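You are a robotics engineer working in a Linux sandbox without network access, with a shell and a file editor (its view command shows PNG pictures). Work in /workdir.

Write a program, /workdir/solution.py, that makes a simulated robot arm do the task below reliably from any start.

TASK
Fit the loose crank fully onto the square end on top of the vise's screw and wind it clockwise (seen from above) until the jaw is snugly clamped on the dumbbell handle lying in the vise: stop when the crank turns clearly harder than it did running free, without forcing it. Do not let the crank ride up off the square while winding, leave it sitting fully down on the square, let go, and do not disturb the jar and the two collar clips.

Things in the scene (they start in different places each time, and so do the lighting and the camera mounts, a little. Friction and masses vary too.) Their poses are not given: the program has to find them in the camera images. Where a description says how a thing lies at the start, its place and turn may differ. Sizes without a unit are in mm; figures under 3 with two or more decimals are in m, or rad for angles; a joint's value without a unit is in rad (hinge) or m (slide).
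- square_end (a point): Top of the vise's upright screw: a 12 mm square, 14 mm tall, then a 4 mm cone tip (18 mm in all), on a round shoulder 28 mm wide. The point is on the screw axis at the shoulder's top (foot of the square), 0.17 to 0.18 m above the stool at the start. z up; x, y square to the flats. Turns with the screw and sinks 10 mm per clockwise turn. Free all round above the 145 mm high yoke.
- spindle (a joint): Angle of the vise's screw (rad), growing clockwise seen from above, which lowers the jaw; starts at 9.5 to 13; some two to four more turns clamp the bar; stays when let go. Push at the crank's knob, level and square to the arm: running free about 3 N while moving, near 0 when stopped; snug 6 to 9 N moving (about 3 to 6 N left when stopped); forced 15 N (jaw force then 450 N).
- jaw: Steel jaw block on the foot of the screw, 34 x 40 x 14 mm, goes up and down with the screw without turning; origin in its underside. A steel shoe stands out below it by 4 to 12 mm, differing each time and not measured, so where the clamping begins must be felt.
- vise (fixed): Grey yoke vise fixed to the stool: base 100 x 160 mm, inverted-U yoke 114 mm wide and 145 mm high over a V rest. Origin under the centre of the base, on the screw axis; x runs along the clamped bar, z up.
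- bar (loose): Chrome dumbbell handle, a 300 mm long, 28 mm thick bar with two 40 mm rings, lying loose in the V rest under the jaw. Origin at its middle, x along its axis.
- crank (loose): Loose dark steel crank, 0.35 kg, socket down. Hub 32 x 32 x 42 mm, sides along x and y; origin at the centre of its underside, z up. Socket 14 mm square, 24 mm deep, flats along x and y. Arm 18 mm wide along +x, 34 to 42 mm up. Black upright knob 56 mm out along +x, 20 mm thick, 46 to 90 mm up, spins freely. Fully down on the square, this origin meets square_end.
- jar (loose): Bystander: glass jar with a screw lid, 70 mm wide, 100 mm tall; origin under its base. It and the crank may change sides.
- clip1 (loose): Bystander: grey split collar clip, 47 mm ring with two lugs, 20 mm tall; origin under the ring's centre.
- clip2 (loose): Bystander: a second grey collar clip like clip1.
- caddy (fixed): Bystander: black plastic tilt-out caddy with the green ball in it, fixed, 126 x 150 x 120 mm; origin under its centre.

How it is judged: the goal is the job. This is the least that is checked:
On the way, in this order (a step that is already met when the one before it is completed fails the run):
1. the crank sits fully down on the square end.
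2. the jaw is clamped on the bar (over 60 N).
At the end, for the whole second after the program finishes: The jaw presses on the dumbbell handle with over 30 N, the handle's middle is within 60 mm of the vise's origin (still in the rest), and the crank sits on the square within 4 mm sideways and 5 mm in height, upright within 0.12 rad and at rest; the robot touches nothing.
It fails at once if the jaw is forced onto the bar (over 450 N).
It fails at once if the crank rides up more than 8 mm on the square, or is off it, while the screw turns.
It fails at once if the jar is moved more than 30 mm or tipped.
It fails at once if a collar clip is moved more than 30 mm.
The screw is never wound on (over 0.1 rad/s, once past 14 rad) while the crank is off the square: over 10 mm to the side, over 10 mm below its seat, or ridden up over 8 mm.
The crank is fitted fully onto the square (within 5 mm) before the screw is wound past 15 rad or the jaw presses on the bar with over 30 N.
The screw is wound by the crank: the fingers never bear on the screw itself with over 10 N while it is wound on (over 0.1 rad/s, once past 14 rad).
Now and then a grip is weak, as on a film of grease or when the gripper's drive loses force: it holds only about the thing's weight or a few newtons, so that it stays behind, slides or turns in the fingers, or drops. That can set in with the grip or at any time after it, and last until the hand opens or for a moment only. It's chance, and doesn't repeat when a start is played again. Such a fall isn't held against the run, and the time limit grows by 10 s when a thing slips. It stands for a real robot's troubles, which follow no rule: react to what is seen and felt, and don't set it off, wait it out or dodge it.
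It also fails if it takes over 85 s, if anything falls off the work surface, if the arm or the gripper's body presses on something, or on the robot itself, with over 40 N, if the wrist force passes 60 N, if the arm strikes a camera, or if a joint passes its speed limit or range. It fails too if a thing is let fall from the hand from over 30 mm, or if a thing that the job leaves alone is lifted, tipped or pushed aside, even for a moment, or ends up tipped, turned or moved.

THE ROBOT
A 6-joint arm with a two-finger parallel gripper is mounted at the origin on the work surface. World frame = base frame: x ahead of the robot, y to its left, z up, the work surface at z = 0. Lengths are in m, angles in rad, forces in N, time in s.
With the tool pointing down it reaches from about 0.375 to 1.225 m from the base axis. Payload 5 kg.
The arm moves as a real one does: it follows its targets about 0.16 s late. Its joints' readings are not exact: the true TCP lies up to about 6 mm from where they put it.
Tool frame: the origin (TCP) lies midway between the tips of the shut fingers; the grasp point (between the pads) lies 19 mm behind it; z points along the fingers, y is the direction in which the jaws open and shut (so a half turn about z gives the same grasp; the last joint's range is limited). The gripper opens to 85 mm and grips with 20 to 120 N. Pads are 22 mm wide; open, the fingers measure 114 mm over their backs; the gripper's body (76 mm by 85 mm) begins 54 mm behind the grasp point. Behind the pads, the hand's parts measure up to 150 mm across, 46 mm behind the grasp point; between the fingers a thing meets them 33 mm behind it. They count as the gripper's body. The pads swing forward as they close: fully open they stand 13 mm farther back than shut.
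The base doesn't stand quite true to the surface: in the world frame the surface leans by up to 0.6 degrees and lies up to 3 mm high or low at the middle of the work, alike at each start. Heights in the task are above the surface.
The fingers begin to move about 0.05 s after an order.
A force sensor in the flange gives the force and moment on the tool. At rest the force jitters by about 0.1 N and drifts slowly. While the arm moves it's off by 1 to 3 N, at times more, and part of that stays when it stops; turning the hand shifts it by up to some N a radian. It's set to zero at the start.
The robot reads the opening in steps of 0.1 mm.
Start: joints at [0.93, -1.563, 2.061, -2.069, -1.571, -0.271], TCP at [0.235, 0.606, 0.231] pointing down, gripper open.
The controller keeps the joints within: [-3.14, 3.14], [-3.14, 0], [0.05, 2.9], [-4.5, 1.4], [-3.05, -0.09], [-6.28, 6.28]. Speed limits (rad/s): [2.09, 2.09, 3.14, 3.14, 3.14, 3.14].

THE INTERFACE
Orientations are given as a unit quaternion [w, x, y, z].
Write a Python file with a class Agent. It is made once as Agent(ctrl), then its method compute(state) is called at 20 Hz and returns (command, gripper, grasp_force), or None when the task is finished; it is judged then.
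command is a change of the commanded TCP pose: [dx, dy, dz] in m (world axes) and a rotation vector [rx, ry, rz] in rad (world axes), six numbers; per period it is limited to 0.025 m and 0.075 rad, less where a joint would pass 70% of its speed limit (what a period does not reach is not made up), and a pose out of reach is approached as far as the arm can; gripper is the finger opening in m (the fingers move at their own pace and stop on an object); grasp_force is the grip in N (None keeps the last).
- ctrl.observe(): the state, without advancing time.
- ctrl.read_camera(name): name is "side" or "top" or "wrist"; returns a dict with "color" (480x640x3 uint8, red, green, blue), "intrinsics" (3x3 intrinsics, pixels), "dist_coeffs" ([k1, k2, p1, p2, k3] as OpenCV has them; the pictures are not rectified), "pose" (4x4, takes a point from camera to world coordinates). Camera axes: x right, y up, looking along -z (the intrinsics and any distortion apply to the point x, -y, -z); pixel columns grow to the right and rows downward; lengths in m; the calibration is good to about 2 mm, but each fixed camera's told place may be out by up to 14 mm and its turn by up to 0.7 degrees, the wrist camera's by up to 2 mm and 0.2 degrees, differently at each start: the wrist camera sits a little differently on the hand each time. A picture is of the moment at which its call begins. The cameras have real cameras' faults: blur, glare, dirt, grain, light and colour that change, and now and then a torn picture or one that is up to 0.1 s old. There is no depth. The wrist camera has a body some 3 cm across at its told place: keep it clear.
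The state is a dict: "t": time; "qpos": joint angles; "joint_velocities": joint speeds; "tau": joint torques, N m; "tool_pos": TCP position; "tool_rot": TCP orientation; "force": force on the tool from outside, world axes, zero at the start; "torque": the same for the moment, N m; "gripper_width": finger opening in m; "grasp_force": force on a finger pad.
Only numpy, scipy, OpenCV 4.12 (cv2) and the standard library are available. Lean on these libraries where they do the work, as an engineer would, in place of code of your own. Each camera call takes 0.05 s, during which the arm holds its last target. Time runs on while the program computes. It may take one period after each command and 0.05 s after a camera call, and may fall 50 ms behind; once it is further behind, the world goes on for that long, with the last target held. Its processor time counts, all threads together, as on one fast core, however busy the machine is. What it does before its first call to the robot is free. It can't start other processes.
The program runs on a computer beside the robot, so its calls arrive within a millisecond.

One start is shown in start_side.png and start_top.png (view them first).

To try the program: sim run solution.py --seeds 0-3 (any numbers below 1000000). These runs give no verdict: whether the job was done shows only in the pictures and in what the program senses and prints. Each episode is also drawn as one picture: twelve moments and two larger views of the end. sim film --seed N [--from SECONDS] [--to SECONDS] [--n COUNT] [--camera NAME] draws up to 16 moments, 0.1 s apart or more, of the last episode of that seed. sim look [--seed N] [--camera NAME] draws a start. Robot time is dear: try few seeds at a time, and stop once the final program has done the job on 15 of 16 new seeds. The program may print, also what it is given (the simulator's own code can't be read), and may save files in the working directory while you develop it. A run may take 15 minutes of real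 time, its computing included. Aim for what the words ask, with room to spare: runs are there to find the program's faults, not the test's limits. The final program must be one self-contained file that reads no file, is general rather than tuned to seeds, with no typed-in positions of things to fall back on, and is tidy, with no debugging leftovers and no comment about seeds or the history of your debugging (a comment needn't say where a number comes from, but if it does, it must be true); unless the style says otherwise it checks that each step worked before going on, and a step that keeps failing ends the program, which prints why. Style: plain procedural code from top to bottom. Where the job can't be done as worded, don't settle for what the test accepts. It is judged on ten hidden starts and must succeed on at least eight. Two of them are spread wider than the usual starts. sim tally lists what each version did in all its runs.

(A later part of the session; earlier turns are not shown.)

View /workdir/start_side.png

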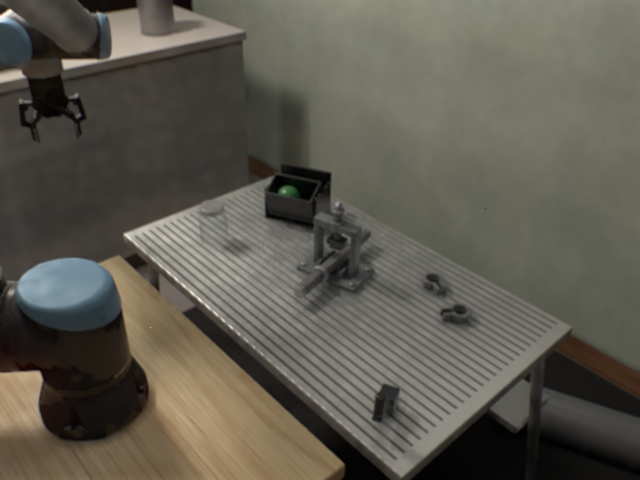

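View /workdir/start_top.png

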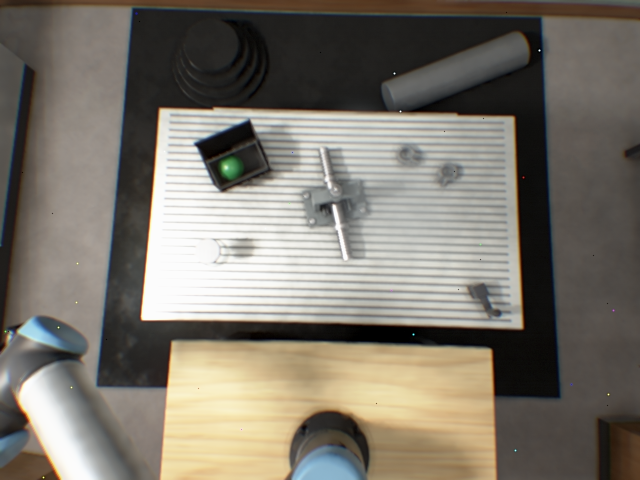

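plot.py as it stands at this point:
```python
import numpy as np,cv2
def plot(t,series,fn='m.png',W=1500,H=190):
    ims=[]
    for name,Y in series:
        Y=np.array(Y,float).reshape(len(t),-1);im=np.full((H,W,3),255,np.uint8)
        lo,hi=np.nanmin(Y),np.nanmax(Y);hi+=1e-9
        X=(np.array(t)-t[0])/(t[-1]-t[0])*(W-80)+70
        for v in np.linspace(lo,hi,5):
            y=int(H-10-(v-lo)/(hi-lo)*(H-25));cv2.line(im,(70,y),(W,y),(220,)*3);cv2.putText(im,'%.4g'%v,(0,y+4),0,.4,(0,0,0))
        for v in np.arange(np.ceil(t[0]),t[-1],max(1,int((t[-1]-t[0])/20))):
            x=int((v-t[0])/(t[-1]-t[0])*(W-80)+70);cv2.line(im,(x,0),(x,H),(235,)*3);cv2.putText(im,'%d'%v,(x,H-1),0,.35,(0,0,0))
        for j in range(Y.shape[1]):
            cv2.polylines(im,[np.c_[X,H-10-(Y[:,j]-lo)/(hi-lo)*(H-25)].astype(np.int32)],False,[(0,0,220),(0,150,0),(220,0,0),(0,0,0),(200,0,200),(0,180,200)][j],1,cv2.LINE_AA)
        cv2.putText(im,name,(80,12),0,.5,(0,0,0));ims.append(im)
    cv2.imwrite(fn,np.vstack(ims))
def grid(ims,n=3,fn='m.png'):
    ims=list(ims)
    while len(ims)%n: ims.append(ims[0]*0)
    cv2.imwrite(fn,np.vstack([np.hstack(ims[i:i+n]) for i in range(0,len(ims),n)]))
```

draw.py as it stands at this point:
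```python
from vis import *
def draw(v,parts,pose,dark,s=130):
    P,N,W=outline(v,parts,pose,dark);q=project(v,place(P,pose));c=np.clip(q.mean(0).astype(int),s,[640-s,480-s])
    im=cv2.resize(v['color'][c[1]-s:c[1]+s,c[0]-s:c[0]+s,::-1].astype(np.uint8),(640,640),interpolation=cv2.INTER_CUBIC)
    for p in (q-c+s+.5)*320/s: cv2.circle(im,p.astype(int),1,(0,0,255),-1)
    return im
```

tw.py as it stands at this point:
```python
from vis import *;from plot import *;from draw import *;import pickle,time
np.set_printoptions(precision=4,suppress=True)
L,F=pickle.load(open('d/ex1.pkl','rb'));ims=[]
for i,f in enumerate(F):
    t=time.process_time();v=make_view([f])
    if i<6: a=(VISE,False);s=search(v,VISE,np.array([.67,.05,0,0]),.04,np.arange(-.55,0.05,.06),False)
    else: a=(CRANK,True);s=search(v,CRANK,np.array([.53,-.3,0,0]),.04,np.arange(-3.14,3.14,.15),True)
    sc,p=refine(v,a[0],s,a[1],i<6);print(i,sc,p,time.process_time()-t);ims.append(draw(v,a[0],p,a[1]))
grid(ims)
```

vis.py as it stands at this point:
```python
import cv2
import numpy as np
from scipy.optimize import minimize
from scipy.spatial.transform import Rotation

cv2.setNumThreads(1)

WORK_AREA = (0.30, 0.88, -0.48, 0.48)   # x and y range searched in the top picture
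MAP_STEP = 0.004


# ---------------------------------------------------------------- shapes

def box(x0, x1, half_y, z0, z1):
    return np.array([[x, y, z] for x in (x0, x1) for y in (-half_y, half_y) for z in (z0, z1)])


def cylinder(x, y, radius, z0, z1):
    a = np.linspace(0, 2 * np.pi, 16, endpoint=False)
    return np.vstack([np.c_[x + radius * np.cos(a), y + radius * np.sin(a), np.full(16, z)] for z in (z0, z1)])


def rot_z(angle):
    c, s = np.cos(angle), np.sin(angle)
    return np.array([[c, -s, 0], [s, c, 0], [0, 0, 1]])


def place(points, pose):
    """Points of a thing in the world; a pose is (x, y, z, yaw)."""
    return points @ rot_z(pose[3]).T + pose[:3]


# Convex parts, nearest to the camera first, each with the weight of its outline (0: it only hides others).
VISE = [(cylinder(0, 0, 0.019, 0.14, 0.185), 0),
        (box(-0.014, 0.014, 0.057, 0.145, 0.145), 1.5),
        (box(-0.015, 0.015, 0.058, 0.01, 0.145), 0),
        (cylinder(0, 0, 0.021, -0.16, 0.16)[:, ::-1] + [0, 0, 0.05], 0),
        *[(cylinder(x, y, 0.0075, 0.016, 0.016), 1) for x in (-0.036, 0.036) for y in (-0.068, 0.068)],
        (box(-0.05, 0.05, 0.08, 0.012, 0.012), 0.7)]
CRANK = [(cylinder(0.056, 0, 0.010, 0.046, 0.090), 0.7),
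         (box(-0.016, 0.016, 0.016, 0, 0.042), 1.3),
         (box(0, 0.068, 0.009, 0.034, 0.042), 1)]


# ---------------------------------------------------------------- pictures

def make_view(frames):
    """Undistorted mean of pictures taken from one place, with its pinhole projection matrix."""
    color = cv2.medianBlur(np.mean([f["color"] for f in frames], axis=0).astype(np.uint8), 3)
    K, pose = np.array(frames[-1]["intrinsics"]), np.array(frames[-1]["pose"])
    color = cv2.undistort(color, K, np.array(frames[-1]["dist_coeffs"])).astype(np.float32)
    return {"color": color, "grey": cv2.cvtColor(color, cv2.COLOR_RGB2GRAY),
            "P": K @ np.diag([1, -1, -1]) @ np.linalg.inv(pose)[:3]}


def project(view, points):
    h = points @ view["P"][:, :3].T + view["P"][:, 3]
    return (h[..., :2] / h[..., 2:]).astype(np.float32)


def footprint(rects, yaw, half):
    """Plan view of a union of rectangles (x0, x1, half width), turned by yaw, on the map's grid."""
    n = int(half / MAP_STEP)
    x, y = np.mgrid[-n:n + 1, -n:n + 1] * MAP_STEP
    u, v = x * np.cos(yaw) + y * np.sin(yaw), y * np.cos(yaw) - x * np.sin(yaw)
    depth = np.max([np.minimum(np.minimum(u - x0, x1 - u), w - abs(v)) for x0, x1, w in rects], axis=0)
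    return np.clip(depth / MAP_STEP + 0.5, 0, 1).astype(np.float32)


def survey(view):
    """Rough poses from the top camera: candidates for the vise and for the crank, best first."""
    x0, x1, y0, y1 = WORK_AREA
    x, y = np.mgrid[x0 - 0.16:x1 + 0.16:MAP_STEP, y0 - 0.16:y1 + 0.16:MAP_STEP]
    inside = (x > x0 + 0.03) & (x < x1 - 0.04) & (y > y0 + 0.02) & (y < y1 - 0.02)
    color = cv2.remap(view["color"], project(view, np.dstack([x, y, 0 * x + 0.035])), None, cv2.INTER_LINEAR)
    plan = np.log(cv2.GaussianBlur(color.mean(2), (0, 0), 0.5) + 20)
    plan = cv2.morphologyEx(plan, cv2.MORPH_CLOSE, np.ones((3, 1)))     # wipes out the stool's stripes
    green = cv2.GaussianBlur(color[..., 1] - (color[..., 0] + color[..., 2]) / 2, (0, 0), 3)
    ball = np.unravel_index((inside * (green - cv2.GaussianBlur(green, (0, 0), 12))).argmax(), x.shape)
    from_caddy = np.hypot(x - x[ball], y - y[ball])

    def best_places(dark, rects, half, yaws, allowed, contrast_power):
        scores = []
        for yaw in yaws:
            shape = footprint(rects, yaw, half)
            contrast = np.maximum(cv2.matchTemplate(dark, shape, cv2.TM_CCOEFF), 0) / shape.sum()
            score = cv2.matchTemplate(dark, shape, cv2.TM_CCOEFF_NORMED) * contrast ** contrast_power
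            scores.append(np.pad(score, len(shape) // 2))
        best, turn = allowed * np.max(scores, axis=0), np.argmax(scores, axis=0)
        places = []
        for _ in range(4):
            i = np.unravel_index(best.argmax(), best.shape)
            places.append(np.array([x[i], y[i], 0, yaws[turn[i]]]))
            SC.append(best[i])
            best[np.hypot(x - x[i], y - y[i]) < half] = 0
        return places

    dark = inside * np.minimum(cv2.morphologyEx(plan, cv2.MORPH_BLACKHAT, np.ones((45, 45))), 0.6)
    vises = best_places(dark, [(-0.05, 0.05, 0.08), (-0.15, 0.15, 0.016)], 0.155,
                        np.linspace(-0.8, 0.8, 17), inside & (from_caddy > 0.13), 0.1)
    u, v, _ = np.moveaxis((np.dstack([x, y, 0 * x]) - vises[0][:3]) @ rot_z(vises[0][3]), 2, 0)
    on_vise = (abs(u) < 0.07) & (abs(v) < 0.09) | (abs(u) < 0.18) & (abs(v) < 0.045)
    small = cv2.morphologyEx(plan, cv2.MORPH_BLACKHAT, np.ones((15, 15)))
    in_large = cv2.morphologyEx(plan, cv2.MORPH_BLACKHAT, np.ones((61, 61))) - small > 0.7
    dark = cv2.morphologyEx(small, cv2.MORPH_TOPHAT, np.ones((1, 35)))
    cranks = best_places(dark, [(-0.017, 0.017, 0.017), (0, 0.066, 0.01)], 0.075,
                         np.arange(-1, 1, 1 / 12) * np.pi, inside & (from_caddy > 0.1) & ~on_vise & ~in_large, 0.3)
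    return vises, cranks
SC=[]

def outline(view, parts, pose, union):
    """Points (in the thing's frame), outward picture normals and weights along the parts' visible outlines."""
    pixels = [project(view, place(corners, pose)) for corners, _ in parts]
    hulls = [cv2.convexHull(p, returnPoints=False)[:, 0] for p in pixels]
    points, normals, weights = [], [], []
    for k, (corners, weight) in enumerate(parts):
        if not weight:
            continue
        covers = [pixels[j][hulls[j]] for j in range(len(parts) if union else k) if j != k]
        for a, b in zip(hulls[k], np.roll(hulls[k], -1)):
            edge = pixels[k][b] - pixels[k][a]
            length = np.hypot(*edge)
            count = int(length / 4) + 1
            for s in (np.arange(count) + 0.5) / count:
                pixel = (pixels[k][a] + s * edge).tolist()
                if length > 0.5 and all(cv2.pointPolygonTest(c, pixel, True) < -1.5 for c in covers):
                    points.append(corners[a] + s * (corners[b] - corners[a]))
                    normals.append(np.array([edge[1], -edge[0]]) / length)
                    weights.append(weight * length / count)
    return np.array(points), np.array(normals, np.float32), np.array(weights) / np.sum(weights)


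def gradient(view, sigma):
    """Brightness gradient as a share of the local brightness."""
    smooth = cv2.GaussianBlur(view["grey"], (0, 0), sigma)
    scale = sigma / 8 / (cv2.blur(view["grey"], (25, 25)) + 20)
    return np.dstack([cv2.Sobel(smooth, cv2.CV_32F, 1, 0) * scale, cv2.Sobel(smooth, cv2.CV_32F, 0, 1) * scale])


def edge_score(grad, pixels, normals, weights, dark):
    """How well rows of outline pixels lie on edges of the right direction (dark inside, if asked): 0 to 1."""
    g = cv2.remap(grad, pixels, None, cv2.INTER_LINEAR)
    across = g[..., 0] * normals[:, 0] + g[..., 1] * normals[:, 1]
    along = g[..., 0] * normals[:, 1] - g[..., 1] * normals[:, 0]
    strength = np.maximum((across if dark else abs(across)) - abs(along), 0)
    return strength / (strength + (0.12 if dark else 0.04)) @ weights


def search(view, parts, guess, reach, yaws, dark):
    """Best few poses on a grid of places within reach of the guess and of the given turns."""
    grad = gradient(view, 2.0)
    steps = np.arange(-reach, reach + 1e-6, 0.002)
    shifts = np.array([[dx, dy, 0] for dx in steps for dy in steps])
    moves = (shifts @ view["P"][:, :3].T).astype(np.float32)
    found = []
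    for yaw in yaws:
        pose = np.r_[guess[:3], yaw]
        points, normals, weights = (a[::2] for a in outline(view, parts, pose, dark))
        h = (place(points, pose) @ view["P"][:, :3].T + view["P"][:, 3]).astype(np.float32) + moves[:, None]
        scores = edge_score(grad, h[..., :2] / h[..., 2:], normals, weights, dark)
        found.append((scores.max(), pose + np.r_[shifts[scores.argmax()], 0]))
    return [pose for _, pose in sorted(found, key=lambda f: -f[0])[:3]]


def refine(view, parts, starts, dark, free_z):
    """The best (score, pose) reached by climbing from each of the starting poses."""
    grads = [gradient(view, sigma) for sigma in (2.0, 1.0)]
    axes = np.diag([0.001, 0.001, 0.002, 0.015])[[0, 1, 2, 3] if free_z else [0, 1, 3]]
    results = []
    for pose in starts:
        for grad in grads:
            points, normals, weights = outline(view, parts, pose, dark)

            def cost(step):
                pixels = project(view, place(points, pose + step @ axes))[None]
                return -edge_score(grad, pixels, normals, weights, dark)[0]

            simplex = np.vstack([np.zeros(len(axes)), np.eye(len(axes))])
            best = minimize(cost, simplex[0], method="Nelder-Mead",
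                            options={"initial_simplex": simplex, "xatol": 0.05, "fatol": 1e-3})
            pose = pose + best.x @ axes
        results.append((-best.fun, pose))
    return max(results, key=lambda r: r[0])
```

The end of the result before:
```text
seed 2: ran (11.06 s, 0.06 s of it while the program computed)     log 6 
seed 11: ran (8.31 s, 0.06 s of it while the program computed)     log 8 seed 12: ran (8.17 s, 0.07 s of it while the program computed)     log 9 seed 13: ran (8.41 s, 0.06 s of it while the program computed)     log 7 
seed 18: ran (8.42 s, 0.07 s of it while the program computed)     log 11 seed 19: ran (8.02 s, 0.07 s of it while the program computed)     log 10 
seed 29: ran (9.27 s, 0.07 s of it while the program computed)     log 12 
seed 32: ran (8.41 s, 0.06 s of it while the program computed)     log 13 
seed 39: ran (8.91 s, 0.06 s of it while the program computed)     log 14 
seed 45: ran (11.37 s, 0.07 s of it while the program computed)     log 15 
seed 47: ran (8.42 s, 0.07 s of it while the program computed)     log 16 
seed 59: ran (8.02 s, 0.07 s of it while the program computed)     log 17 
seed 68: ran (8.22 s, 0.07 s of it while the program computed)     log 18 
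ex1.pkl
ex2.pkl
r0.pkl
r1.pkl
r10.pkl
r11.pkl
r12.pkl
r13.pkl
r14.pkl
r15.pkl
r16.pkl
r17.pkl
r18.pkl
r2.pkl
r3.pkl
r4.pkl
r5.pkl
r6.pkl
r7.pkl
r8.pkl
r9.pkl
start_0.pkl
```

```bash
cd /workdir; python3 - <<'E'
s=open('vis.py').read()
a=s.index("def place(");b=s.index("# ---------------------------------------------------------------- pictures")
s=s[:a]+'''def attitude(pose):
    """Rotation matrix of a pose (x, y, z, yaw, pitch, roll)."""
    return Rotation.from_euler("ZYX", pose[3:]).as_matrix()


def place(points, pose):
    return points @ attitude(pose).T + pose[:3]


# A model lists convex parts, nearest to the camera first, each with the weight of its outline (0: it only
# hides others). A dark model is matched by its silhouette alone.
VISE = SimpleNamespace(dark=False, parts=[
    (cylinder(0, 0, 0.019, 0.14, 0.185), 0),
    (box(-0.014, 0.014, 0.057, 0.145, 0.145), 1.5),
    (box(-0.015, 0.015, 0.058, 0.01, 0.145), 0),
    (cylinder(0, 0, 0.021, -0.16, 0.16)[:, ::-1] + [0, 0, 0.05], 0),
    *[(cylinder(x, y, 0.0075, 0.016, 0.016), 1.5) for x in (-0.036, 0.036) for y in (-0.068, 0.068)],
    (box(-0.05, 0.05, 0.08, 0.012, 0.012), 0.7)])
CRANK = SimpleNamespace(dark=True, parts=[
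    (cylinder(0.056, 0, 0.010, 0.046, 0.090), 0.7),
    (box(-0.016, 0.016, 0.016, 0, 0.042), 1.3),
    (box(0, 0.068, 0.009, 0.034, 0.042), 1)])


'''+s[b:]
s=s.replace("np.array([x[i], y[i], 0, yaws[turn[i]]])","np.array([x[i], y[i], 0, yaws[turn[i]], 0, 0])").replace("import cv2\n","import cv2\nfrom types import SimpleNamespace\n")
a=s.index("def outline(")
s=s[:a]+'''
def outline(view, model, pose):
    """Points (in the thing's frame) along the visible outlines, their outward normals in the picture, and
    their weights with one column for each part and facing direction."""
    pixels = [project(view, place(corners, pose)) for corners, _ in model.parts]
    hulls = [cv2.convexHull(p, returnPoints=False)[:, 0] for p in pixels]
    points, normals, weights = [], [], []
    for k, (corners, weight) in enumerate(model.parts):
        covers = [pixels[j][hulls[j]] for j in range(len(hulls) if model.dark else k) if j != k]
        for a, b in zip(hulls[k], np.roll(hulls[k], -1)):
            edge = pixels[k][b] - pixels[k][a]
            length = np.hypot(*edge)
            if not weight or length < 0.5:
                continue
            count = int(length / 5) + 1
            row = np.zeros(4 * len(hulls), np.float32)
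            row[4 * k + round(np.arctan2(*edge) / (np.pi / 2)) % 4] = weight * length / count
            for s in (np.arange(count) + 0.5) / count:
                pixel = (pixels[k][a] + s * edge).tolist()
                if all(cv2.pointPolygonTest(c, pixel, True) < -1.5 for c in covers):
                    points.append(corners[a] + s * (corners[b] - corners[a]))
                    normals.append([edge[1] / length, -edge[0] / length])
                    weights.append(row)
    weights = np.array(weights)
    return np.array(points), np.array(normals, np.float32), weights[:, weights.any(0)] / weights.sum()


def without_stripes(view, near):
    """The picture with the stool's thin dark stripes, which run along y, closed over."""
    ends = project(view, np.array([[near[0] - 0.005, near[1], 0], [near[0] + 0.005, near[1], 0]]))
    half = np.round((ends[1] - ends[0]) / 2).astype(int)
    n = np.abs(half).max()
    kernel = cv2.line(np.zeros((2 * n + 1, 2 * n + 1), np.uint8), n - half, n + half, 1)
    return cv2.morphologyEx(cv2.GaussianBlur(view["grey"], (0, 0), 0.8), cv2.MORPH_CLOSE, kernel)


def gradient(grey, sigma):
    """Brightness gradient as a share of the local brightness."""
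    smooth = cv2.GaussianBlur(grey, (0, 0), sigma)
    scale = sigma / 8 / (cv2.blur(grey, (25, 25)) + 20)
    return np.dstack([cv2.Sobel(smooth, cv2.CV_32F, 1, 0) * scale, cv2.Sobel(smooth, cv2.CV_32F, 0, 1) * scale])


def edge_score(grad, model, pixels, normals, weights):
    """How well rows of outline pixels lie on edges of the right direction, from 0 to 1.

    The square root favours poses where every side finds its edge over those with a few strong ones.
    """
    g = cv2.remap(grad, pixels, None, cv2.INTER_LINEAR)
    across = g[..., 0] * normals[:, 0] + g[..., 1] * normals[:, 1]
    along = g[..., 0] * normals[:, 1] - g[..., 1] * normals[:, 0]
    strength = np.maximum((across if model.dark else abs(across)) - abs(along), 0)
    support = strength / (strength + (0.08 if model.dark else 0.03)) @ weights
    return np.sqrt(support * weights.sum(0)).sum(-1) ** 2


def search(view, model, guesses, reach):
    """The best few poses on a level grid within reach of each guess."""
    grad = gradient(without_stripes(view, guesses[0]), 2.0)
    steps = np.arange(-reach, reach + 1e-6, 0.002)
    shifts = np.array([[dx, dy, 0] for dx in steps for dy in steps])
    moves = (shifts @ view["P"][:, :3].T).astype(np.float32)
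    found = []
    for pose in guesses:
        points, normals, weights = (a[::2] for a in outline(view, model, pose))
        h = (place(points, pose) @ view["P"][:, :3].T + view["P"][:, 3]).astype(np.float32) + moves[:, None]
        scores = edge_score(grad, model, h[..., :2] / h[..., 2:], normals, weights / weights.sum())
        found.append((scores.max(), pose + np.r_[shifts[scores.argmax()], 0, 0, 0]))
    return [pose for _, pose in sorted(found, key=lambda f: -f[0])[:3]]


def refine(view, model, starts, free):
    """The best (score, pose) reached by climbing from each start along the pose's free components."""
    grads = [gradient(without_stripes(view, starts[0]), 2.0), gradient(view["grey"], 1.1)]
    axes = np.diag([0.001, 0.001, 0.002, 0.015, 0.02, 0.02])[free]
    simplex = np.vstack([np.zeros(len(axes)), np.eye(len(axes))])
    results = []
    for pose in starts:
        for grad in grads:
            points, normals, weights = outline(view, model, pose)

            def cost(change):
                pixels = project(view, place(points, pose + change @ axes))[None]
                return -edge_score(grad, model, pixels, normals, weights)[0]

            best = minimize(cost, simplex[0], method="Nelder-Mead",
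                            options={"initial_simplex": simplex, "xatol": 0.05, "fatol": 1e-3})
            pose = pose + best.x @ axes
        pixels = project(view, place(points, pose))[None]
        results.append((min(edge_score(g, model, pixels, normals, weights)[0] for g in grads), pose))
    return max(results, key=lambda r: r[0])


def turned(pose, spread, spacing):
    """Copies of a pose turned about the vertical by up to spread either way."""
    return [pose + [0, 0, 0, turn, 0, 0] for turn in np.arange(-spread, spread + 1e-6, spacing)]
'''
open('vis.py','w').write(s)
E
cat > draw.py <<'E'
from vis import *
def draw(v,model,pose,s=130,o=320,txt=''):
    P,N,W=outline(v,model,pose);q=project(v,place(P,pose));c=np.clip(q.mean(0).astype(int),s,[640-s,480-s])
    im=cv2.resize(v['color'][c[1]-s:c[1]+s,c[0]-s:c[0]+s,::-1].astype(np.uint8),(o,o),interpolation=cv2.INTER_CUBIC)
    for p in (q-c+s+.5)*o/2/s: cv2.circle(im,p.astype(int),0 if o<400 else 1,(0,0,255),-1)
    cv2.putText(im,txt,(3,o-5),0,.5,(255,255,0))
    return im
E
cat > tw.py <<'E'
from vis import *;from plot import *;from draw import *;import pickle,time,sys
np.set_printoptions(precision=4,suppress=True,linewidth=150)
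ims=[];cs=[]
for k in range(19):
    L,F=pickle.load(open(f'd/r{k}.pkl','rb'));V,C=survey(make_view(F[0][2]));fit=[]
    for f in F[1:3]:
        v=make_view(f[2]);t=time.process_time()
        sc,p=refine(v,VISE,search(v,VISE,turned(V[0],.42,.06),.06),[0,1,2,3]);t=time.process_time()-t;fit.append(p)
        bad=max(refine(v,VISE,search(v,VISE,turned(p+np.r_[d,0,0,0,0],.42,.06),.03),[0,1,2,3])[0] for d in [(.05,0),(-.05,0),(0,.05),(0,-.05)])
        print(k,'%.2f bad %.2f'%(sc,bad),p[:4],(p-V[0])[[0,1,3]],'%.2f'%t);ims.append(draw(v,VISE,p,140,240,'%d %.2f'%(k,sc)))
    f=F[3] if k!=4 else F[7];v=make_view(f[2]);g=C[0].copy();g[2]=np.mean(fit,0)[2]
    sc,p=refine(v,CRANK,search(v,CRANK,turned(g,np.pi,.15),.07),[0,1,3]);print('     crank %.2f'%sc,p[:4],'\n',np.array(C)[:,:2].ravel());cs.append(draw(v,CRANK,p,90,320,'%d %.2f'%(k,sc)))
grid(ims,8);grid(cs,6,'p.png')
E
python3 tw.py
```

View /workdir/m.png

View /workdir/p.png

```text
0 0.29 bad 0.19 [ 0.6579  0.0809 -0.0001 -0.2871] [-0.0181  0.0249 -0.0871] 1.16
0 0.43 bad 0.24 [ 0.6613  0.0829 -0.0002 -0.295 ] [-0.0147  0.0269 -0.095 ] 1.26
     crank 0.46 [ 0.5242 -0.3198 -0.0002  0.4298] 
 [ 0.524 -0.312  0.728 -0.32   0.732 -0.18   0.5    0.268]
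1 0.34 bad 0.23 [ 0.5829 -0.0651  0.0029 -0.2437] [ 0.0109 -0.0011  0.0563] 1.18
1 0.34 bad 0.24 [ 0.5855 -0.0682 -0.004  -0.2453] [ 0.0135 -0.0042  0.0547] 1.23
     crank 0.44 [ 0.5919 -0.2596 -0.0006  1.908 ] 
 [ 0.572 -0.252  0.836 -0.244  0.724  0.076  0.696 -0.224]
2 0.34 bad 0.20 [0.4475 0.0779 0.0017 0.2638] [-0.0045 -0.0061 -0.0362] 1.16
2 0.41 bad 0.22 [ 0.4536  0.0814 -0.0009  0.2602] [ 0.0016 -0.0026 -0.0398] 1.18
     crank 0.35 [ 0.5992 -0.2438  0.0004 -3.1219] 
 [ 0.58  -0.22   0.712 -0.292  0.68  -0.172  0.836 -0.212]
3 0.32 bad 0.23 [0.4704 0.0621 0.0003 0.0385] [0.0184 0.0261 0.0385] 1.11
3 0.42 bad 0.26 [ 0.4746  0.0633 -0.0005  0.0378] [0.0226 0.0273 0.0378] 1.21
     crank 0.41 [ 0.5451  0.1969 -0.0001  1.2091] 
 [ 0.528  0.172  0.716 -0.216  0.824  0.116  0.56   0.24 ]
4 0.34 bad 0.22 [ 0.534  -0.0531 -0.0004 -0.129 ] [ 0.01    0.0149 -0.029 ] 1.05
4 0.42 bad 0.24 [ 0.5383 -0.0557 -0.0053 -0.1484] [ 0.0143  0.0123 -0.0484] 1.00
     crank 0.45 [ 0.4085 -0.3714 -0.0028  2.0475] 
 [ 0.404 -0.368  0.728 -0.196  0.668 -0.32   0.516  0.164]
5 0.40 bad 0.20 [ 0.5025  0.0792  0.0029 -0.0779] [0.0025 0.0072 0.0221] 1.14
5 0.30 bad 0.18 [ 0.5053  0.0785  0.008  -0.0889] [0.0053 0.0065 0.0111] 1.18
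     crank 0.47 [0.5467 0.2151 0.0054 2.164 ] 
 [ 0.536  0.212  0.692 -0.22   0.648 -0.34   0.788  0.396]
6 0.27 bad 0.19 [ 0.4382 -0.1341 -0.0001 -0.2425] [0.0022 0.0099 0.0575] 1.10
6 0.40 bad 0.21 [ 0.4412 -0.1314 -0.0036 -0.2462] [0.0052 0.0126 0.0538] 1.18
     crank 0.35 [ 0.5353 -0.2475 -0.0018 -0.3572] 
 [ 0.544 -0.248  0.436  0.224  0.744 -0.164  0.688 -0.264]
7 0.34 bad 0.21 [ 0.5778 -0.0553  0.0041 -0.1404] [ 0.0138  0.0047 -0.0404] 1.18
7 0.44 bad 0.25 [ 0.5799 -0.056  -0.0025 -0.1579] [ 0.0159  0.004  -0.0579] 1.24
     crank 0.38 [ 0.4675 -0.386   0.0008  0.9738] 
 [ 0.472 -0.372  0.728 -0.28   0.524  0.2    0.752 -0.16 ]
8 0.45 bad 0.23 [ 0.5161  0.0956 -0.0016 -0.2897] [ 0.0041 -0.0084  0.1103] 1.15
8 0.37 bad 0.20 [ 0.5182  0.099  -0.0009 -0.2828] [ 0.0062 -0.005   0.1172] 1.14
     crank 0.37 [ 0.4502 -0.3531 -0.0012  0.7075] 
 [ 0.432 -0.344  0.496 -0.304  0.636 -0.32   0.716 -0.196]
9 0.45 bad 0.28 [ 0.557   0.0246 -0.0027 -0.1959] [ 0.013  -0.0314  0.0041] 1.16
9 0.29 bad 0.22 [ 0.561   0.0234 -0.0006 -0.1885] [ 0.017  -0.0326  0.0115] 1.21
     crank 0.47 [ 0.4242  0.1279 -0.0016  0.6425] 
 [ 0.42   0.144  0.772  0.264  0.692 -0.156  0.632 -0.28 ]
10 0.43 bad 0.27 [ 0.5347  0.1264 -0.0032 -0.2613] [ 0.0027 -0.0136 -0.1613] 1.13
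10 0.34 bad 0.22 [ 0.5402  0.1266 -0.0019 -0.2662] [ 0.0082 -0.0134 -0.1662] 1.21
     crank 0.12 [ 0.6903 -0.2335 -0.0025  0.5224] 
 [ 0.704 -0.18   0.748 -0.304  0.54  -0.204  0.408  0.2  ]
11 0.31 bad 0.18 [ 0.6304 -0.0708 -0.001  -0.2598] [ 0.0024 -0.0148  0.0402] 1.13
11 0.33 bad 0.18 [ 0.632  -0.0702  0.0029 -0.2638] [ 0.004  -0.0142  0.0362] 1.24
     crank 0.43 [ 0.5976 -0.3406  0.0009  0.4724] 
 [ 0.592 -0.32   0.728  0.196  0.708 -0.308  0.688 -0.192]
12 0.38 bad 0.24 [ 0.6242  0.0897  0.0005 -0.1405] [ 0.0202  0.0177 -0.0405] 1.15
12 0.52 bad 0.31 [ 0.6282  0.092  -0.0031 -0.136 ] [ 0.0242  0.02   -0.036 ] 1.25
     crank 0.38 [ 0.5192  0.188  -0.0013  2.1893] 
 [ 0.508  0.184  0.724 -0.128  0.744 -0.252  0.392 -0.428]
13 0.31 bad 0.22 [ 0.4333  0.112   0.0075 -0.1167] [ 0.0053 -0.004  -0.0167] 1.14
13 0.38 bad 0.22 [ 0.4388  0.1112 -0.0008 -0.1168] [ 0.0108 -0.0048 -0.0168] 1.24
     crank 0.12 [ 0.6699 -0.3079  0.0033  0.1313] 
 [ 0.692 -0.284  0.708 -0.132  0.576  0.288  0.424  0.012]
14 0.41 bad 0.26 [ 0.4577 -0.0857 -0.0038 -0.1152] [ 0.0177 -0.0177 -0.0152] 1.09
14 0.36 bad 0.22 [ 0.46   -0.0853 -0.0032 -0.1212] [ 0.02   -0.0173 -0.0212] 1.20
     crank 0.40 [ 0.4414  0.2877 -0.0035 -2.7002] 
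 [ 0.436  0.28   0.732  0.296  0.672  0.4    0.468 -0.24 ]
15 0.27 bad 0.19 [ 0.4475 -0.0012 -0.001   0.1817] [-0.0125  0.0108 -0.0183] 1.11
15 0.38 bad 0.22 [ 0.4507  0.0029 -0.0022  0.1774] [-0.0093  0.0149 -0.0226] 1.18
     crank 0.29 [ 0.5136 -0.157  -0.0016 -0.3927] 
 [ 0.528 -0.168  0.748 -0.192  0.668 -0.304  0.596 -0.204]
16 0.39 bad 0.22 [ 0.5381 -0.0536 -0.0024 -0.2449] [ 0.0101 -0.0016  0.0551] 1.16
16 0.44 bad 0.23 [ 0.5405 -0.0547 -0.0027 -0.248 ] [ 0.0125 -0.0027  0.052 ] 1.17
     crank 0.12 [ 0.6766 -0.2481 -0.0026  3.4067] 
 [ 0.636 -0.248  0.568  0.252  0.824  0.14   0.764 -0.148]
17 0.33 bad 0.20 [ 0.5654  0.133   0.0006 -0.0858] [0.0534 0.025  0.0142] 1.14
17 0.34 bad 0.24 [ 0.5713  0.1316 -0.0057 -0.0728] [0.0593 0.0236 0.0272] 1.17
     crank 0.33 [ 0.5035  0.3855 -0.0025 -2.1154] 
 [ 0.496  0.376  0.72  -0.348  0.66  -0.228  0.452 -0.384]
18 0.48 bad 0.23 [ 0.5564  0.0286 -0.0013  0.0612] [-0.0156 -0.0234 -0.0388] 1.14
18 0.35 bad 0.22 [0.5599 0.0285 0.0008 0.077 ] [-0.0121 -0.0235 -0.023 ] 1.21
     crank 0.42 [ 0.5838  0.2408 -0.0002 -0.7029] 
 [ 0.596  0.244  0.804  0.392  0.74  -0.284  0.48  -0.232]
```

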